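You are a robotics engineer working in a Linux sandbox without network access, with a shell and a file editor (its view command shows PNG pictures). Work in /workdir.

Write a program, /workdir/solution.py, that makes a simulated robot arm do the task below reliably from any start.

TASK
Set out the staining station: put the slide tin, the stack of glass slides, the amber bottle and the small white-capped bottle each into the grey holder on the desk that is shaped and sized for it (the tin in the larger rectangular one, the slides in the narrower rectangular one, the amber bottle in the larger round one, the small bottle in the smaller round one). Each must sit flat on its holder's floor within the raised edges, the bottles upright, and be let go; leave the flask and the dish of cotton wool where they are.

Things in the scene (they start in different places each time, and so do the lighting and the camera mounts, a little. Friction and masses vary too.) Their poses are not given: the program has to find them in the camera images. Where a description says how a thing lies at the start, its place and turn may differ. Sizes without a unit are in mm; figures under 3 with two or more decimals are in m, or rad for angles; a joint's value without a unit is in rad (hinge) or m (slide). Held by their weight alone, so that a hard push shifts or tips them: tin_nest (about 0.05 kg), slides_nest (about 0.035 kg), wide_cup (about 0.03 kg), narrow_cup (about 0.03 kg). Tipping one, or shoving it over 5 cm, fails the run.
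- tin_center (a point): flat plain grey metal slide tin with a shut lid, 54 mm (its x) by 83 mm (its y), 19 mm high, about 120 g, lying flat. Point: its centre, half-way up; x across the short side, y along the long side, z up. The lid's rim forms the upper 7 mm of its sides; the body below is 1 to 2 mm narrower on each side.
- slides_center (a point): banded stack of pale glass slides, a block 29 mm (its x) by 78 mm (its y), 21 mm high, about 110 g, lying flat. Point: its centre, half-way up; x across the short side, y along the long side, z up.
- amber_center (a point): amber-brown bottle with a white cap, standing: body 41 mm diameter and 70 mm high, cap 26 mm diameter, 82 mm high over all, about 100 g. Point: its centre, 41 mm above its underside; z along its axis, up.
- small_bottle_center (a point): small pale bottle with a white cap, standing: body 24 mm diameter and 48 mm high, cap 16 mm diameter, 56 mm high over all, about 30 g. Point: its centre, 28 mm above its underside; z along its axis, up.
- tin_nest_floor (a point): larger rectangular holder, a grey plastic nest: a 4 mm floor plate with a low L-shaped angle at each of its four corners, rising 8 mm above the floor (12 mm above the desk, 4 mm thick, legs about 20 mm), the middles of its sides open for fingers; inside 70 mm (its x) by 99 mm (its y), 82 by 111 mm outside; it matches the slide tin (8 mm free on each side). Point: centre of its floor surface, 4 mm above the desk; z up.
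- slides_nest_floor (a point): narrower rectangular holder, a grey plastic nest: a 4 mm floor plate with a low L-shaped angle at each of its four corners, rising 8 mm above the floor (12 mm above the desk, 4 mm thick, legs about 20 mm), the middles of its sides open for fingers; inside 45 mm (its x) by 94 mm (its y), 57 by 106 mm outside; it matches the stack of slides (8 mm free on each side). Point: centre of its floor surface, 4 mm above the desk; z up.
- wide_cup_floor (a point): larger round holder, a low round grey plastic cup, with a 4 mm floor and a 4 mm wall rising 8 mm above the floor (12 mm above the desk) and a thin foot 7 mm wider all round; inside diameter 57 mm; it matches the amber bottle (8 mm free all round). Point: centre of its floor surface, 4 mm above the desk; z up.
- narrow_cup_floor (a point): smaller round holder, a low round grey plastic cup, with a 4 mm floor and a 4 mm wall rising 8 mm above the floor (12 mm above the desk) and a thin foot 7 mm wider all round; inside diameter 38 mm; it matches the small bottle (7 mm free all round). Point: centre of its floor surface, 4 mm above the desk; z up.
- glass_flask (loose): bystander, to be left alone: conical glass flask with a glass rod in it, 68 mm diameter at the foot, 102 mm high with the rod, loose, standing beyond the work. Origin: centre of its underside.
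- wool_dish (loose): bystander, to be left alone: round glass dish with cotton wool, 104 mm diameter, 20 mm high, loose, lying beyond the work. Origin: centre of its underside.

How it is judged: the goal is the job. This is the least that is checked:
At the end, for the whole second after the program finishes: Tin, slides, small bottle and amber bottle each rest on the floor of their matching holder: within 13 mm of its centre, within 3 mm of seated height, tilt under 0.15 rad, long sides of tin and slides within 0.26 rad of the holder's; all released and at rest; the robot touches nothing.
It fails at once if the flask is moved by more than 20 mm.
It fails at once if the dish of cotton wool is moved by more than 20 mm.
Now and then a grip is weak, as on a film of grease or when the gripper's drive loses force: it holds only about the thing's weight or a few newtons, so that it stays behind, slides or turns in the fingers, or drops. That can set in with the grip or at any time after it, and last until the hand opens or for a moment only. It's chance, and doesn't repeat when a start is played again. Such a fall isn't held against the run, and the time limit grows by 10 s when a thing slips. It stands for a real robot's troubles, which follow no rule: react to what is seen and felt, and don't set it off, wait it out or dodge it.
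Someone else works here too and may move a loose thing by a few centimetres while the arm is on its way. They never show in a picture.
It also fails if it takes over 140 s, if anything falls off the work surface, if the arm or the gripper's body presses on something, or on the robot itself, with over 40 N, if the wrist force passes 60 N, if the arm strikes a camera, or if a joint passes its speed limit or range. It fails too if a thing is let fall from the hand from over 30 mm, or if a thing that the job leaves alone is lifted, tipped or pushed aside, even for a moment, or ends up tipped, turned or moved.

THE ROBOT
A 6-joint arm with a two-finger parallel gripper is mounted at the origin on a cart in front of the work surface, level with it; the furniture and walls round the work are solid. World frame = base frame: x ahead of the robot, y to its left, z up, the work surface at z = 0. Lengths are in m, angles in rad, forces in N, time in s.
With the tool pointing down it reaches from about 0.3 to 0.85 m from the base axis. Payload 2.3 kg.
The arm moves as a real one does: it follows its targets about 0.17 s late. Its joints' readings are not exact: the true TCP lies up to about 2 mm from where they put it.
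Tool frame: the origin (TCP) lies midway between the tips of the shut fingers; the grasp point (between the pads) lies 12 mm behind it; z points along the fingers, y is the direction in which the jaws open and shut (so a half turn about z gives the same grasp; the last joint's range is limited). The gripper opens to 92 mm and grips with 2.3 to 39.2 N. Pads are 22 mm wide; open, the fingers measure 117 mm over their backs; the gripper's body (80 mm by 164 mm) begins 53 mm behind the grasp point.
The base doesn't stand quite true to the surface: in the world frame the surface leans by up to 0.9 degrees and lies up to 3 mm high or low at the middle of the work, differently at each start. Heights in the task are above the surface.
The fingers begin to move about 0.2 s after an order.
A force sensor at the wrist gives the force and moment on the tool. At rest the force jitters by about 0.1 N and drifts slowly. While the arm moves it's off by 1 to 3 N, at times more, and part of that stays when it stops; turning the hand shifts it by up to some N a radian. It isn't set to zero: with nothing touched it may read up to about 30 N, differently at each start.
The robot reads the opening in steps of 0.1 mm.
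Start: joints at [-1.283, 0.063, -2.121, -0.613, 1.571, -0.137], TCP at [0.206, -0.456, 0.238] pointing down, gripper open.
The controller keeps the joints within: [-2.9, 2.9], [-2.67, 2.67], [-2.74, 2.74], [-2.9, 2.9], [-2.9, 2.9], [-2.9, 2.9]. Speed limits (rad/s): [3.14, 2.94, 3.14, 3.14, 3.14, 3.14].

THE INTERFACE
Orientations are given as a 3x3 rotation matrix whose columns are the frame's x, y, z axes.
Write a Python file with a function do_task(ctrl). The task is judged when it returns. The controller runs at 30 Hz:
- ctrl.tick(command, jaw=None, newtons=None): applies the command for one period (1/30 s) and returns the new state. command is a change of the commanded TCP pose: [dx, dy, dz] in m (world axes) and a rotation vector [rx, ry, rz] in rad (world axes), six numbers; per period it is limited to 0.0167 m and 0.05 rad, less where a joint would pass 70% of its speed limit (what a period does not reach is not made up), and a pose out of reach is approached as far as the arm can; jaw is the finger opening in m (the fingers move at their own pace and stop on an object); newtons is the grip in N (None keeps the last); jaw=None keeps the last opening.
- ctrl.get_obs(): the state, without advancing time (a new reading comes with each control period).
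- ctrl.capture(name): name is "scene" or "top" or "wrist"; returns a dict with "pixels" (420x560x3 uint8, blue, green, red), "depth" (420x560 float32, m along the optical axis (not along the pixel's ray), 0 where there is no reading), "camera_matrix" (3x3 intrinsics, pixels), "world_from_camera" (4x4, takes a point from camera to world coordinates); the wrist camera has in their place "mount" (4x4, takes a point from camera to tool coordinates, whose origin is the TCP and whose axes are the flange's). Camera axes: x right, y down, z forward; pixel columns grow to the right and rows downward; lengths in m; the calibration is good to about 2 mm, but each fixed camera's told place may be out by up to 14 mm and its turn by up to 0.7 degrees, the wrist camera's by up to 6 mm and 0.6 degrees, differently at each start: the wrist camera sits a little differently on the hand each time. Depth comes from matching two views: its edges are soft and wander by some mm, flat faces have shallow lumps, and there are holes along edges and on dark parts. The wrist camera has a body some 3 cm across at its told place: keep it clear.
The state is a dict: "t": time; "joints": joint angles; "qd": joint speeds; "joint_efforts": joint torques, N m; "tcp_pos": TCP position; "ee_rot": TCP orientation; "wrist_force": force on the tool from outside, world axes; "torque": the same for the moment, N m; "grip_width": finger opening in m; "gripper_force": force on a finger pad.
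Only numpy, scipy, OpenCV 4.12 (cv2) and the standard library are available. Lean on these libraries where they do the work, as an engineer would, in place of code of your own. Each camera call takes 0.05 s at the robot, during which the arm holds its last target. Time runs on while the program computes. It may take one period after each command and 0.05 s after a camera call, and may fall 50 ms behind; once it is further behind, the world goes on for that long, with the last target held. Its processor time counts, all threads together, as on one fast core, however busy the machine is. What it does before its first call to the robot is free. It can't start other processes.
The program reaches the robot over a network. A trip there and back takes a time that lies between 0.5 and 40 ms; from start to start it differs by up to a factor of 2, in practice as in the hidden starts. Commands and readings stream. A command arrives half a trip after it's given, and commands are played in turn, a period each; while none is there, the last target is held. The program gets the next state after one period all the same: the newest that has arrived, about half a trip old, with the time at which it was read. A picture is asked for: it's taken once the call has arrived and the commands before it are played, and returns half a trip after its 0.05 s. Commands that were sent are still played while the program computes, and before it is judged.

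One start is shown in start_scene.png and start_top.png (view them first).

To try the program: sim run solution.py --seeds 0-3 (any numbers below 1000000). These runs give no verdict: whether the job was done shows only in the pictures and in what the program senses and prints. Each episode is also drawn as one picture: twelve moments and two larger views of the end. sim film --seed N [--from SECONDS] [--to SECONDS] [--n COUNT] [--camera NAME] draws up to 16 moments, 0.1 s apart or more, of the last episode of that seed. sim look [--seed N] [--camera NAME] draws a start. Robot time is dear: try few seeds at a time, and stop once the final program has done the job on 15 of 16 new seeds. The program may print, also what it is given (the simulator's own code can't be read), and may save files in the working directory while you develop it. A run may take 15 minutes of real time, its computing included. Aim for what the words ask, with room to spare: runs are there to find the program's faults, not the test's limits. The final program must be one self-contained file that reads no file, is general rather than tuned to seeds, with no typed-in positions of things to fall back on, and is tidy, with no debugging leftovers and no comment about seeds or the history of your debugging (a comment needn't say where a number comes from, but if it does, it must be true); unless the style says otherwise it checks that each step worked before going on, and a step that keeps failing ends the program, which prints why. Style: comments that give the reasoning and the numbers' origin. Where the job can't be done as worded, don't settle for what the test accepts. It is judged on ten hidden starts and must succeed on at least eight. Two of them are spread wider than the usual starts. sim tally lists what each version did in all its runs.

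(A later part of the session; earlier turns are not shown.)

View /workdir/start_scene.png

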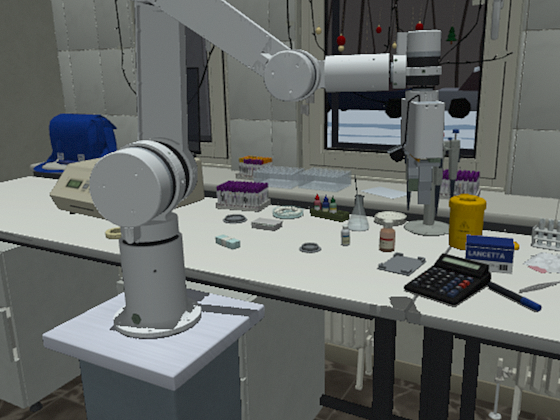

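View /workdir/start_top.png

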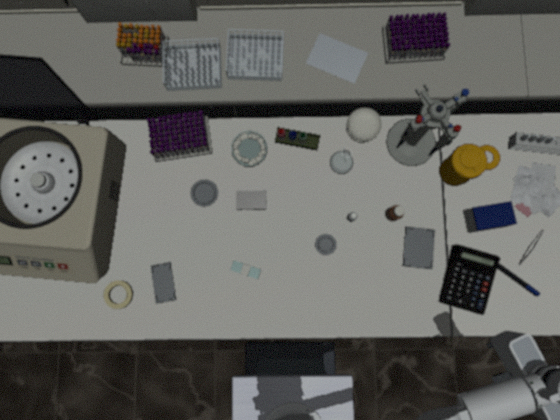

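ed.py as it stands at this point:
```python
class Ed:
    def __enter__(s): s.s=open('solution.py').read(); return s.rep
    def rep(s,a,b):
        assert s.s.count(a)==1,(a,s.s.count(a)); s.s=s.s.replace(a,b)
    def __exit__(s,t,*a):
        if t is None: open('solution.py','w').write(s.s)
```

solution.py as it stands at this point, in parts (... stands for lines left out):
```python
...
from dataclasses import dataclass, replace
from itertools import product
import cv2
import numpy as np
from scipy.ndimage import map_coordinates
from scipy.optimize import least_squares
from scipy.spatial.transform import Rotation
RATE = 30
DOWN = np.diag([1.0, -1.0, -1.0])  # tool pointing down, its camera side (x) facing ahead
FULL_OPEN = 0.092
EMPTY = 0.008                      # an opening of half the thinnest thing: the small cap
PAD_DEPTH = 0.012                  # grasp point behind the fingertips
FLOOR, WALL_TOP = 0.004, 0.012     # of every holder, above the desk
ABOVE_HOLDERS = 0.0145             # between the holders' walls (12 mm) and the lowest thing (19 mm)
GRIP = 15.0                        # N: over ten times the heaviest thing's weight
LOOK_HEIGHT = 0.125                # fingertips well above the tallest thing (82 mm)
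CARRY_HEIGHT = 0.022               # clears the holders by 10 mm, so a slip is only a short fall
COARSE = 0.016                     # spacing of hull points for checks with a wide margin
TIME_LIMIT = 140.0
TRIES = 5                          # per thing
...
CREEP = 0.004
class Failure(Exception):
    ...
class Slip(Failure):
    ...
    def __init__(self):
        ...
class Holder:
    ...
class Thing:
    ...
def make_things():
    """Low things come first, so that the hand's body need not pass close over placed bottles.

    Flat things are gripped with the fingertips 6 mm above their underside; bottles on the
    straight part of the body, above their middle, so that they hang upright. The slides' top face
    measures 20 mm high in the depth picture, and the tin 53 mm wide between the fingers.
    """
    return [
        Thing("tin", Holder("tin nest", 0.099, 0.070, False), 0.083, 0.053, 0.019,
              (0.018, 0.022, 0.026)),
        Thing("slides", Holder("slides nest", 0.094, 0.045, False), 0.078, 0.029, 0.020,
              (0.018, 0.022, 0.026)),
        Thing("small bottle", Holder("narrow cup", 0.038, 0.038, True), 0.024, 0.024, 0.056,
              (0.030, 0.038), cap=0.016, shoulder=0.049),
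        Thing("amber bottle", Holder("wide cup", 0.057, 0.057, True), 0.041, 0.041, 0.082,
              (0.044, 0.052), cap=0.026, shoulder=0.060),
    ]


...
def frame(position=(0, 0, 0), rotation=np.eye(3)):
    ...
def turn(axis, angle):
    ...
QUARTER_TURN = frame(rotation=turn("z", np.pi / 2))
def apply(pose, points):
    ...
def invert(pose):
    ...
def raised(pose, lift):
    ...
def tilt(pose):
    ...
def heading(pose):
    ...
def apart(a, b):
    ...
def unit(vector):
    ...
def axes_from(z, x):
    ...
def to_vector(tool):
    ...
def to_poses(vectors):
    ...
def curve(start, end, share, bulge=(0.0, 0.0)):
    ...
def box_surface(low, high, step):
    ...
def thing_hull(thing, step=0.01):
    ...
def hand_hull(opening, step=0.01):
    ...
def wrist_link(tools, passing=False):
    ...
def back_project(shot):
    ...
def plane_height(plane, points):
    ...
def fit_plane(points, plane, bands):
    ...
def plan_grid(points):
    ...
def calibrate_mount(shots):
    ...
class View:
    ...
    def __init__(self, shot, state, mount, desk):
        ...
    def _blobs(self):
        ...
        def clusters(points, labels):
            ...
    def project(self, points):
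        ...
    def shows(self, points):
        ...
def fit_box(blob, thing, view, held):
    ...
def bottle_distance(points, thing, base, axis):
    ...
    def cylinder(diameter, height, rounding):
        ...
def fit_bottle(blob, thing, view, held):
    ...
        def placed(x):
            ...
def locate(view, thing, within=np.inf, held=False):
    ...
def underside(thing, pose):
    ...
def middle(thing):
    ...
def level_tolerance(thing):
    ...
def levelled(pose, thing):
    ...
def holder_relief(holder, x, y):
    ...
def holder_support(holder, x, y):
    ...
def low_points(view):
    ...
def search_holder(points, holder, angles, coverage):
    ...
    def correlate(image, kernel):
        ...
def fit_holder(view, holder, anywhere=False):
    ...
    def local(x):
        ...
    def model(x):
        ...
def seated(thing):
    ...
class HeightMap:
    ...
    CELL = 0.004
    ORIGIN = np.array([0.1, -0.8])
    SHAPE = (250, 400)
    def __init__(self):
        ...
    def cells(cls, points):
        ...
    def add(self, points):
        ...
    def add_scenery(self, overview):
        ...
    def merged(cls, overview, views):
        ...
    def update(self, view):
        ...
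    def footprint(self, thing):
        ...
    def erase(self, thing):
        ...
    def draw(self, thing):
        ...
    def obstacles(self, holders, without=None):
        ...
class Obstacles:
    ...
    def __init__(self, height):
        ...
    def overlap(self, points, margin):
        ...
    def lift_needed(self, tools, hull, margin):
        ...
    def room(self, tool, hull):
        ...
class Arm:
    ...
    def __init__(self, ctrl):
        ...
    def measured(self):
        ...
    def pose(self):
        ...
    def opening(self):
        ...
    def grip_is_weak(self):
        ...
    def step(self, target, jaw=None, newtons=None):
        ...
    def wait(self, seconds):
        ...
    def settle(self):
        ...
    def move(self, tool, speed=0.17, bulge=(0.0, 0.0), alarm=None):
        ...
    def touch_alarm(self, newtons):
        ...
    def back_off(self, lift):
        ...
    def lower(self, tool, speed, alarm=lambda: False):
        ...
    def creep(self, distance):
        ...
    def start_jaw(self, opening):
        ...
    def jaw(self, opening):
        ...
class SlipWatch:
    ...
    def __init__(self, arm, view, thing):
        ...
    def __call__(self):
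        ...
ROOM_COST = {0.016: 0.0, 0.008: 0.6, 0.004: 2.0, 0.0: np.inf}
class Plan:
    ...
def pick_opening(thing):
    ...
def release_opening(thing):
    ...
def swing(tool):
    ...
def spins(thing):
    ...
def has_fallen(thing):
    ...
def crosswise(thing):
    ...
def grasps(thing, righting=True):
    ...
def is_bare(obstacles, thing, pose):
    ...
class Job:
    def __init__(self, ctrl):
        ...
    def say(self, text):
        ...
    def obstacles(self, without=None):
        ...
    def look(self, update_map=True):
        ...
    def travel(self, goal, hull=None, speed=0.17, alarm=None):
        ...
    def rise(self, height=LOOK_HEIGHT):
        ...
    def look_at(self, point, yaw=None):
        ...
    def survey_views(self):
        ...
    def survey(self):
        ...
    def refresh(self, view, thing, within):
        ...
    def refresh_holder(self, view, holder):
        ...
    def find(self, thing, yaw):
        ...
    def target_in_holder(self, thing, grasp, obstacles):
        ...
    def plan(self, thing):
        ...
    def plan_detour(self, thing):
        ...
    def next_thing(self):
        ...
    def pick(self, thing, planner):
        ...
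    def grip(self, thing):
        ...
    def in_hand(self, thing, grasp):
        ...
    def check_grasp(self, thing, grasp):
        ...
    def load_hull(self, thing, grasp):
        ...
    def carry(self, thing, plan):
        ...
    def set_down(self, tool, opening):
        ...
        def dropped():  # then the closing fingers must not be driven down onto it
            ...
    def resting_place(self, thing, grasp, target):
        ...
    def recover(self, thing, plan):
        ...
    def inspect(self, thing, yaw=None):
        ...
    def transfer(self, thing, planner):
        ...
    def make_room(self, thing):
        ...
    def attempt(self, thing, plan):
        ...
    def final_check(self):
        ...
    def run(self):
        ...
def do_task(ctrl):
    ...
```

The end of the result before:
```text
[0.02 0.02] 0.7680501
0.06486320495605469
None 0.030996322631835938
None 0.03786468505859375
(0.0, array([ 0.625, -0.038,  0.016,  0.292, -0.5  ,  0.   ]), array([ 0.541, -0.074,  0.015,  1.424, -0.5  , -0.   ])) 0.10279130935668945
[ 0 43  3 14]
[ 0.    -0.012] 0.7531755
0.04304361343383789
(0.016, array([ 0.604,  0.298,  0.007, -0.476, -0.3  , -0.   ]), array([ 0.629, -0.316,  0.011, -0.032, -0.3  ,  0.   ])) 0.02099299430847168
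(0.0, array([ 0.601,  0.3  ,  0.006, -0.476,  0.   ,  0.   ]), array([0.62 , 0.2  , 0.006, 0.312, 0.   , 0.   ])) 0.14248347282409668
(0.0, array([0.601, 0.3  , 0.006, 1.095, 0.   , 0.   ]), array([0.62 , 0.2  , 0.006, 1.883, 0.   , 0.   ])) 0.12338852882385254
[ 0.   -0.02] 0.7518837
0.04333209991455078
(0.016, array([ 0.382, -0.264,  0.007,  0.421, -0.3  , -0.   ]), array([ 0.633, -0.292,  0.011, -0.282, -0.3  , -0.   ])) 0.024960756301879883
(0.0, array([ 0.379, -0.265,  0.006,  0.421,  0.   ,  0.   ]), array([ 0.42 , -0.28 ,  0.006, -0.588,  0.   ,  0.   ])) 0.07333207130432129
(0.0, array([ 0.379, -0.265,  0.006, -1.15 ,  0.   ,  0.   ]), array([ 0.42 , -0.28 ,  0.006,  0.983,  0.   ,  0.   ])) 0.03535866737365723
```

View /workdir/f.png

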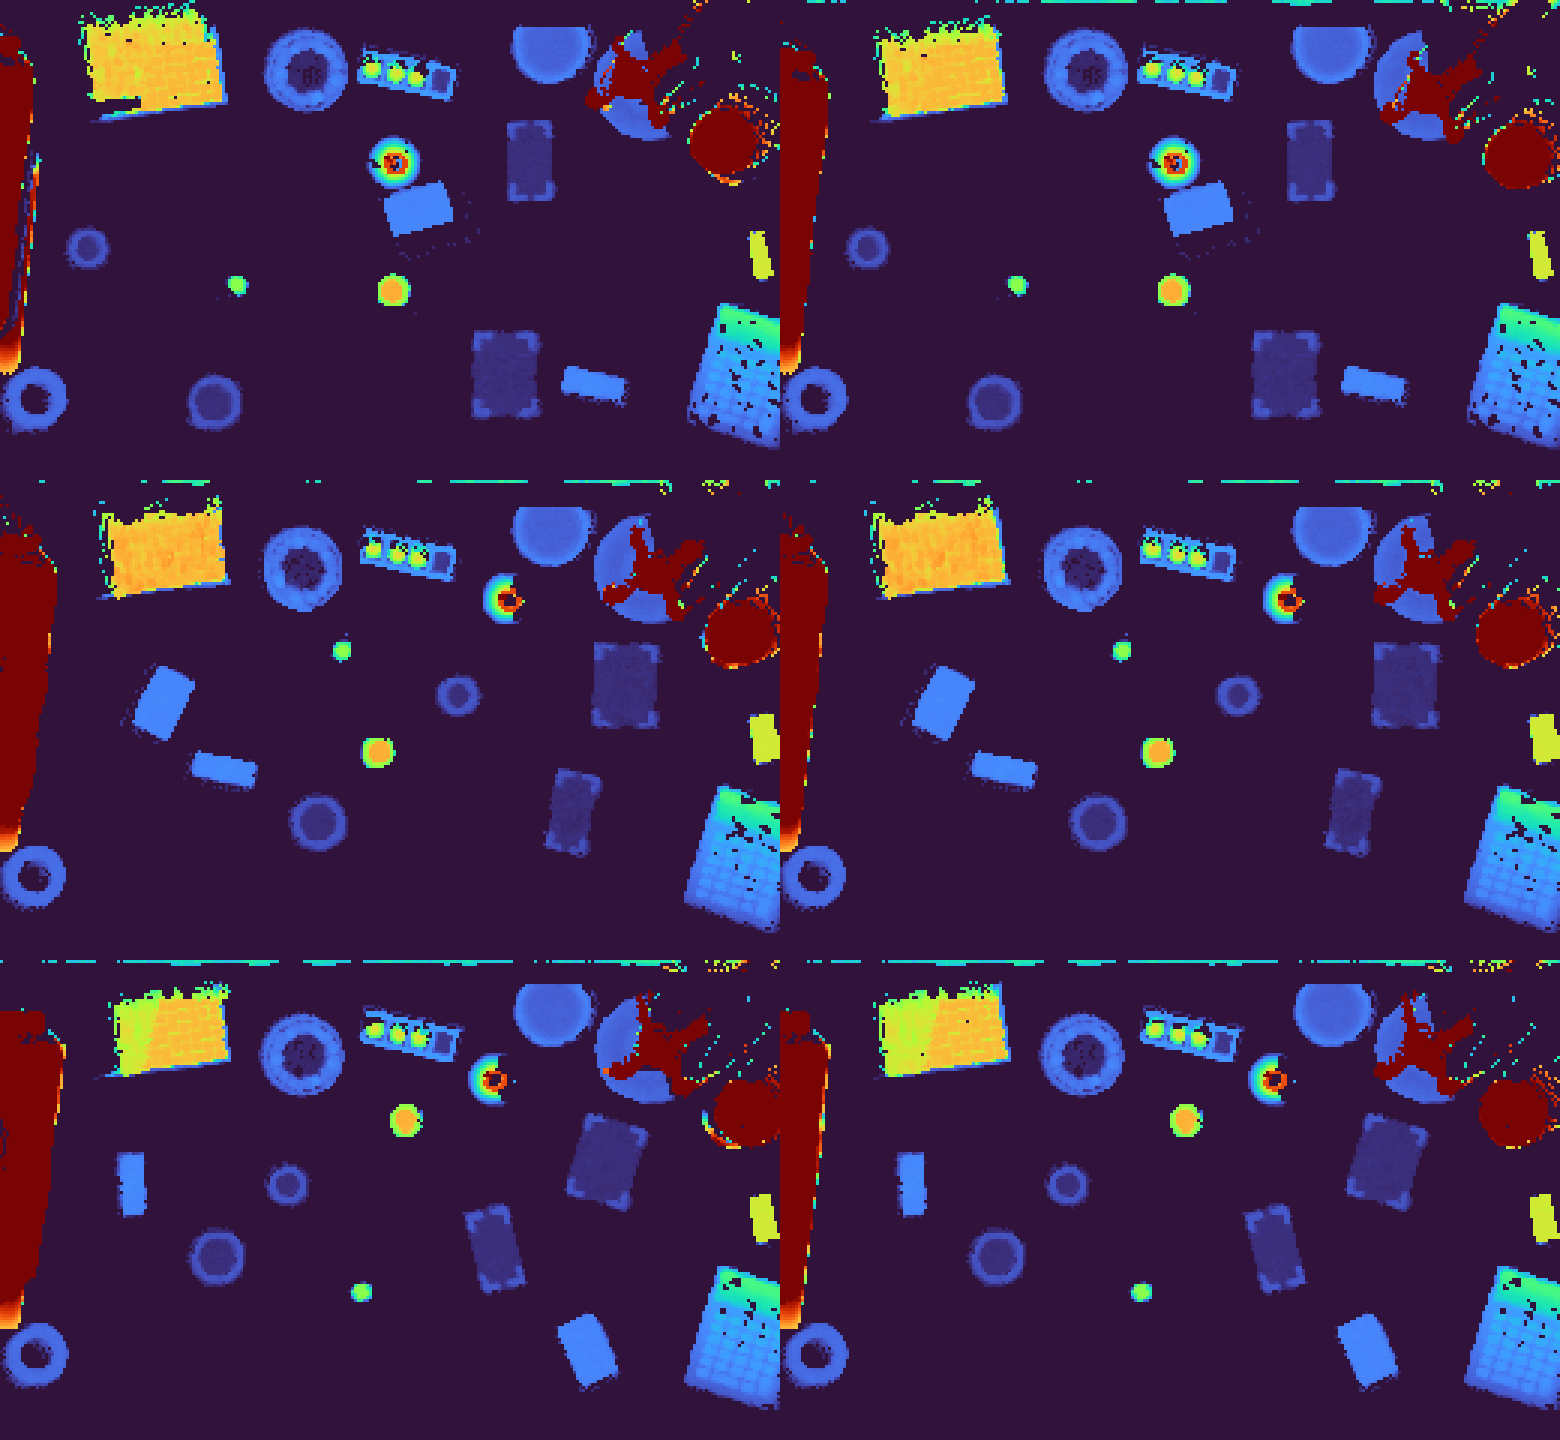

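```bash
cd /workdir; python3 -m pyflakes solution.py; cat solution.py devtail.py > dev.py; sim run dev.py --seeds 105 | cut -c1-170 | grep -v -e 'holder True'
```

```text
seed 105: ran (122.09 s, 2.62 s of it while the program computed)
  peaks (forces smoothed over 0.04 s; joint_speed as a share of its limit): {'wrist_N': 3.97, 'joint_speed': 0.59}; upsets: ['tin was moved 29 mm at 23.8 s']
  printed:
     11.7 s     see slides True [ 385.4 -274.3    0.2] d=[ 0.3 -1.4  0.2] tilt=0.00
     13.4 s     see slides True [ 385.4 -274.1    0.2] d=[-0.1  0.1  0. ] tilt=0.00
     15.3 s     picked slides room=0.008 pick=[ 0.39 -0.27  0.01 -1.79  0.    0.  ] place=[ 0.68 -0.19  0.01  0.03  0.    0.  ]
     16.2 s     hand [ 0.4 -0.2  0.6] w=28.5 base=[ 385.7 -274.2   21.7] tilt=0.004
     25.3 s     hand [-0.3  0.1  0.1] w=28.5 base=[ 684.4 -190.3   22.2] tilt=0.015
             creep True 1.5
     32.2 s     see slides True [ 683.2 -189.     4.2] d=[-0.8 -0.1  0.2] tilt=0.00
     32.2 s  slides: seated, 0.4 mm off centre
     35.1 s     see small bottle True [518.1 202.1   0.2] d=[-1.7 -0.7  0.5] tilt=0.00
     36.6 s     see small bottle True [518.3 201.8   0.2] d=[ 0.2 -0.4 -0. ] tilt=0.00
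     38.8 s     picked small bottle room=0.016 pick=[0.52 0.2  0.02 0.52 0.   0.  ] place=[ 0.57  0.4   0.02 -1.57  0.    0.  ]
     39.8 s     hand [ 0.1 -0.4  0.3] w=22.8 base=[517.3 201.6  21.9] tilt=0.044
     44.1 s     hand [-0.1 -0.   0.1] w=22.8 base=[568.1 400.1  22.1] tilt=0.043
             creep True 2.3
     49.8 s     see small bottle True [569.5 397.6   4.2] d=[ 0.1 -0.4  0.2] tilt=0.00
     49.8 s  small bottle: seated, 0.0 mm off centre
     53.0 s     see amber bottle True [509.6  -6.3   0. ] d=[-0.3  0.2  0.1] tilt=0.00
     54.4 s     see amber bottle True [509.7  -6.3  -0. ] d=[ 0.1 -0.  -0. ] tilt=0.00
     56.9 s     picked amber bottle room=0.016 pick=[ 0.51 -0.01  0.03 -0.    0.    0.  ] place=[0.36 0.23 0.04 0.52 0.   0.  ]
     57.9 s     hand [-0.2 -0.6  1.6] w=39.3 base=[509.9  -6.5  20.4] tilt=0.011
     61.6 s     hand [-0.1  0.1 -0. ] w=39.3 base=[362.6 229.9  23.5] tilt=0.013
             creep True 2.2
     66.6 s     see amber bottle True [362. 231.   4.] d=[-0.9  0.3 -0. ] tilt=0.00
     66.6 s  amber bottle: seated, 0.8 mm off centre
     69.2 s     see tin True [619.2 -39.9   0.4] d=[23.4 17.2  0. ] tilt=0.00
     69.2 s  tin: awkwardly placed, moving it to bare desk first
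     71.2 s     see tin True [618.9 -40.6   0.4] d=[-0.3 -0.7 -0. ] tilt=0.00
     75.8 s     picked tin room=0.0 pick=[ 0.62 -0.04  0.01  0.29 -0.5   0.  ] place=[ 0.58 -0.03  0.01  1.5  -0.5   0.  ]
     76.8 s     hand [-0.4 -0.   0.2] w=84.2 base=[619.4 -40.9  22.1] tilt=0.001
     82.2 s     hand [ 0.1 -0.2 -0. ] w=84.2 base=[580.2 -40.8  19.2] tilt=0.015
             creep True 1.5
     89.8 s     see tin True [580.6 -39.5   0.4] d=[0.6 0.5 0.4] tilt=0.00
     91.6 s     see tin True [581.2 -40.    0.4] d=[ 0.6 -0.5 -0. ] tilt=0.00
     93.3 s     picked tin room=0.008 pick=[ 0.58 -0.04  0.01 -0.07 -0.3   0.  ] place=[ 0.4  -0.15  0.01  0.   -0.3   0.  ]
     94.3 s     SLIP base=[581.  -40.8  19.7] tilt=0.072 w=51.3
     94.3 s     recover from w=51.3 g=15.1 tcp=[585. -40.  32.]
             creep True 2.0
     97.6 s     recovered base=[581.  -40.8  -0. ] tilt=0.000
     97.6 s  tin: it slipped in the hand
    100.2 s     see tin True [581.2 -40.9   0.4] d=[ 0.2 -0.1  0.4] tilt=0.00
    102.0 s     see tin True [581.4 -41.5   0.4] d=[ 0.1 -0.6  0. ] tilt=0.00
    103.7 s     picked tin room=0.008 pick=[ 0.58 -0.04  0.01 -0.06 -0.3  -0.  ] place=[ 0.4  -0.15  0.01  0.   -0.3   0.  ]
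    104.6 s     hand [ 0.2 -0.2  0.6] w=52.6 base=[581.3 -41.7  21.6] tilt=0.001
    109.1 s     hand [ 0.5  0.1 -0. ] w=52.6 base=[ 397.9 -154.1   23.9] tilt=0.005
             creep True 1.9
    113.9 s     see tin True [ 400.  -153.9    4.4] d=[ 0.4 -0.   0.4] tilt=0.00
    113.9 s  tin: seated, 1.1 mm off centre
    120.5 s  all four things are in their holders
    data/r_179922493701.pkl
seed 105 drawn, picture: /workdir/pics/film_38_105.png
1 run
```

```bash
cd /workdir; python3 - <<'E'
from ed import Ed
with Ed() as rep:
    rep("0.083, 0.053, 0.019,","0.084, 0.053, 0.019,")
    rep("and the tin 53 mm wide between the fingers.","and the tin 53 by 84 mm between the fingers.")
E
awk 'length>120' solution.py; rm -f data/r_*; sim run solution.py --seeds 200-207 | tee o3.txt | grep -v drawn
```

```text
seed 200: ran (87.53 s, 1.88 s of it while the program computed)
  peaks (forces smoothed over 0.04 s; joint_speed as a share of its limit): {'wrist_N': 3.11, 'joint_speed': 0.35}
  printed:
     22.6 s  slides: seated, 0.6 mm off centre
     41.1 s  small bottle: seated, 0.8 mm off centre
     58.0 s  amber bottle: seated, 0.8 mm off centre
     81.9 s  tin: seated, 0.7 mm off centre
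     86.1 s  all four things are in their holders
seed 201: ran (89.0 s, 2.17 s of it while the program computed)
  peaks (forces smoothed over 0.04 s; joint_speed as a share of its limit): {'wrist_N': 4.42, 'joint_speed': 0.26}
  printed:
     26.5 s  tin: seated, 0.2 mm off centre
     47.0 s  slides: seated, 0.2 mm off centre
     66.3 s  small bottle: seated, 0.7 mm off centre
     83.2 s  amber bottle: seated, 0.8 mm off centre
     87.6 s  all four things are in their holders
seed 202: ran (86.58 s, 1.99 s of it while the program computed)
  peaks (forces smoothed over 0.04 s; joint_speed as a share of its limit): {'wrist_N': 4.43, 'joint_speed': 0.48}
  printed:
     26.7 s  tin: seated, 0.4 mm off centre
     41.0 s  slides: seated, 0.6 mm off centre
     58.9 s  small bottle: seated, 1.4 mm off centre
     77.6 s  amber bottle: seated, 0.1 mm off centre
     85.2 s  all four things are in their holders
seed 203: ran (66.97 s, 6.88 s of it while the program computed)
  peaks (forces smoothed over 0.04 s; joint_speed as a share of its limit): {'wrist_N': 2.75, 'joint_speed': 0.27}; upsets: ['tin was moved 23 mm at 24.9 s']
  printed:
     23.1 s  slides: seated, 0.4 mm off centre
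     39.2 s  small bottle: seated, 1.2 mm off centre
     53.8 s  amber bottle: seated, 0.4 mm off centre
     57.5 s  tin: awkwardly placed, moving it to bare desk first
     58.1 s  tin: no room for the hand round it or its holder
     59.5 s  tin: awkwardly placed, moving it to bare desk first
     60.2 s  tin: no room for the hand round it or its holder
     61.2 s  tin: awkwardly placed, moving it to bare desk first
     61.8 s  tin: no room for the hand round it or its holder
     62.8 s  tin: awkwardly placed, moving it to bare desk first
     63.6 s  tin: no room for the hand round it or its holder
     64.6 s  tin: awkwardly placed, moving it to bare desk first
     65.3 s  tin: no room for the hand round it or its holder
    Stopped: tin failed 5 times, lastly because no room for the hand round it or its holder
seed 204: ran (99.5 s, 2.08 s of it while the program computed)
  peaks (forces smoothed over 0.04 s; joint_speed as a share of its limit): {'wrist_N': 3.87, 'joint_speed': 0.56}
  printed:
     23.5 s  tin: seated, 1.3 mm off centre
     38.0 s  small bottle: seated, 1.1 mm off centre
     56.6 s  amber bottle: seated, 0.8 mm off centre
     58.4 s  slides: awkwardly placed, moving it to bare desk first
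     91.3 s  slides: seated, 1.6 mm off centre
     98.1 s  all four things are in their holders
seed 205: ran (78.03 s, 1.48 s of it while the program computed)
  peaks (forces smoothed over 0.04 s; joint_speed as a share of its limit): {'wrist_N': 5.73, 'joint_speed': 0.45}; upsets: ['tin was moved 21 mm at 9.0 s']
  printed:
     23.8 s  tin: seated, 0.6 mm off centre
     39.2 s  slides: seated, 0.7 mm off centre
     55.4 s  small bottle: seated, 0.3 mm off centre
     70.6 s  amber bottle: seated, 0.5 mm off centre
     76.6 s  all four things are in their holders
seed 206: ran (131.42 s, 2.58 s of it while the program computed)
  peaks (forces smoothed over 0.04 s; joint_speed as a share of its limit): {'wrist_N': 23.13, 'joint_speed': 0.35}; upsets: ['tin was moved 22 mm at 9.0 s']
  printed:
     15.1 s  tin: it slipped in the hand
     37.9 s  tin: it does not sit in its holder
     53.2 s  small bottle: seated, 0.4 mm off centre
     68.1 s  amber bottle: seated, 0.2 mm off centre
     90.1 s  tin: it does not sit in its holder
    109.9 s  tin: it does not sit in its holder
    130.0 s  tin: it does not sit in its holder
    Stopped: tin failed 5 times, lastly because it does not sit in its holder
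seed 207: ran (89.62 s, 2.12 s of it while the program computed)
  peaks (forces smoothed over 0.04 s; joint_speed as a share of its limit): {'wrist_N': 3.97, 'joint_speed': 0.45}; upsets: ['tin was moved 16 mm at 7.3 s']
  printed:
     22.9 s  tin: seated, 0.7 mm off centre
     39.7 s  slides: seated, 0.2 mm off centre
     59.1 s  small bottle: seated, 0.6 mm off centre
     83.1 s  amber bottle: seated, 1.6 mm off centre
     88.2 s  all four things are in their holders
8 run
```

View /workdir/pics/film_39_203.png

View /workdir/pics/film_39_206.png

```bash
cd /workdir; grep drawn o3.txt
```

```text
The path /workdir/pics/film_39_203.png does not exist. Please provide a valid path.
```

```text
The path /workdir/pics/film_39_206.png does not exist. Please provide a valid path.
```

```text
seed 200 drawn, picture: /workdir/pics/film_46_200.png
seed 201 drawn, picture: /workdir/pics/film_46_201.png
seed 202 drawn, picture: /workdir/pics/film_46_202.png
seed 203 drawn, picture: /workdir/pics/film_46_203.png
seed 204 drawn, picture: /workdir/pics/film_46_204.png
seed 205 drawn, picture: /workdir/pics/film_46_205.png
seed 206 drawn, picture: /workdir/pics/film_46_206.png
seed 207 drawn, picture: /workdir/pics/film_46_207.png
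```

View /workdir/pics/film_46_203.png

View /workdir/pics/film_46_206.png

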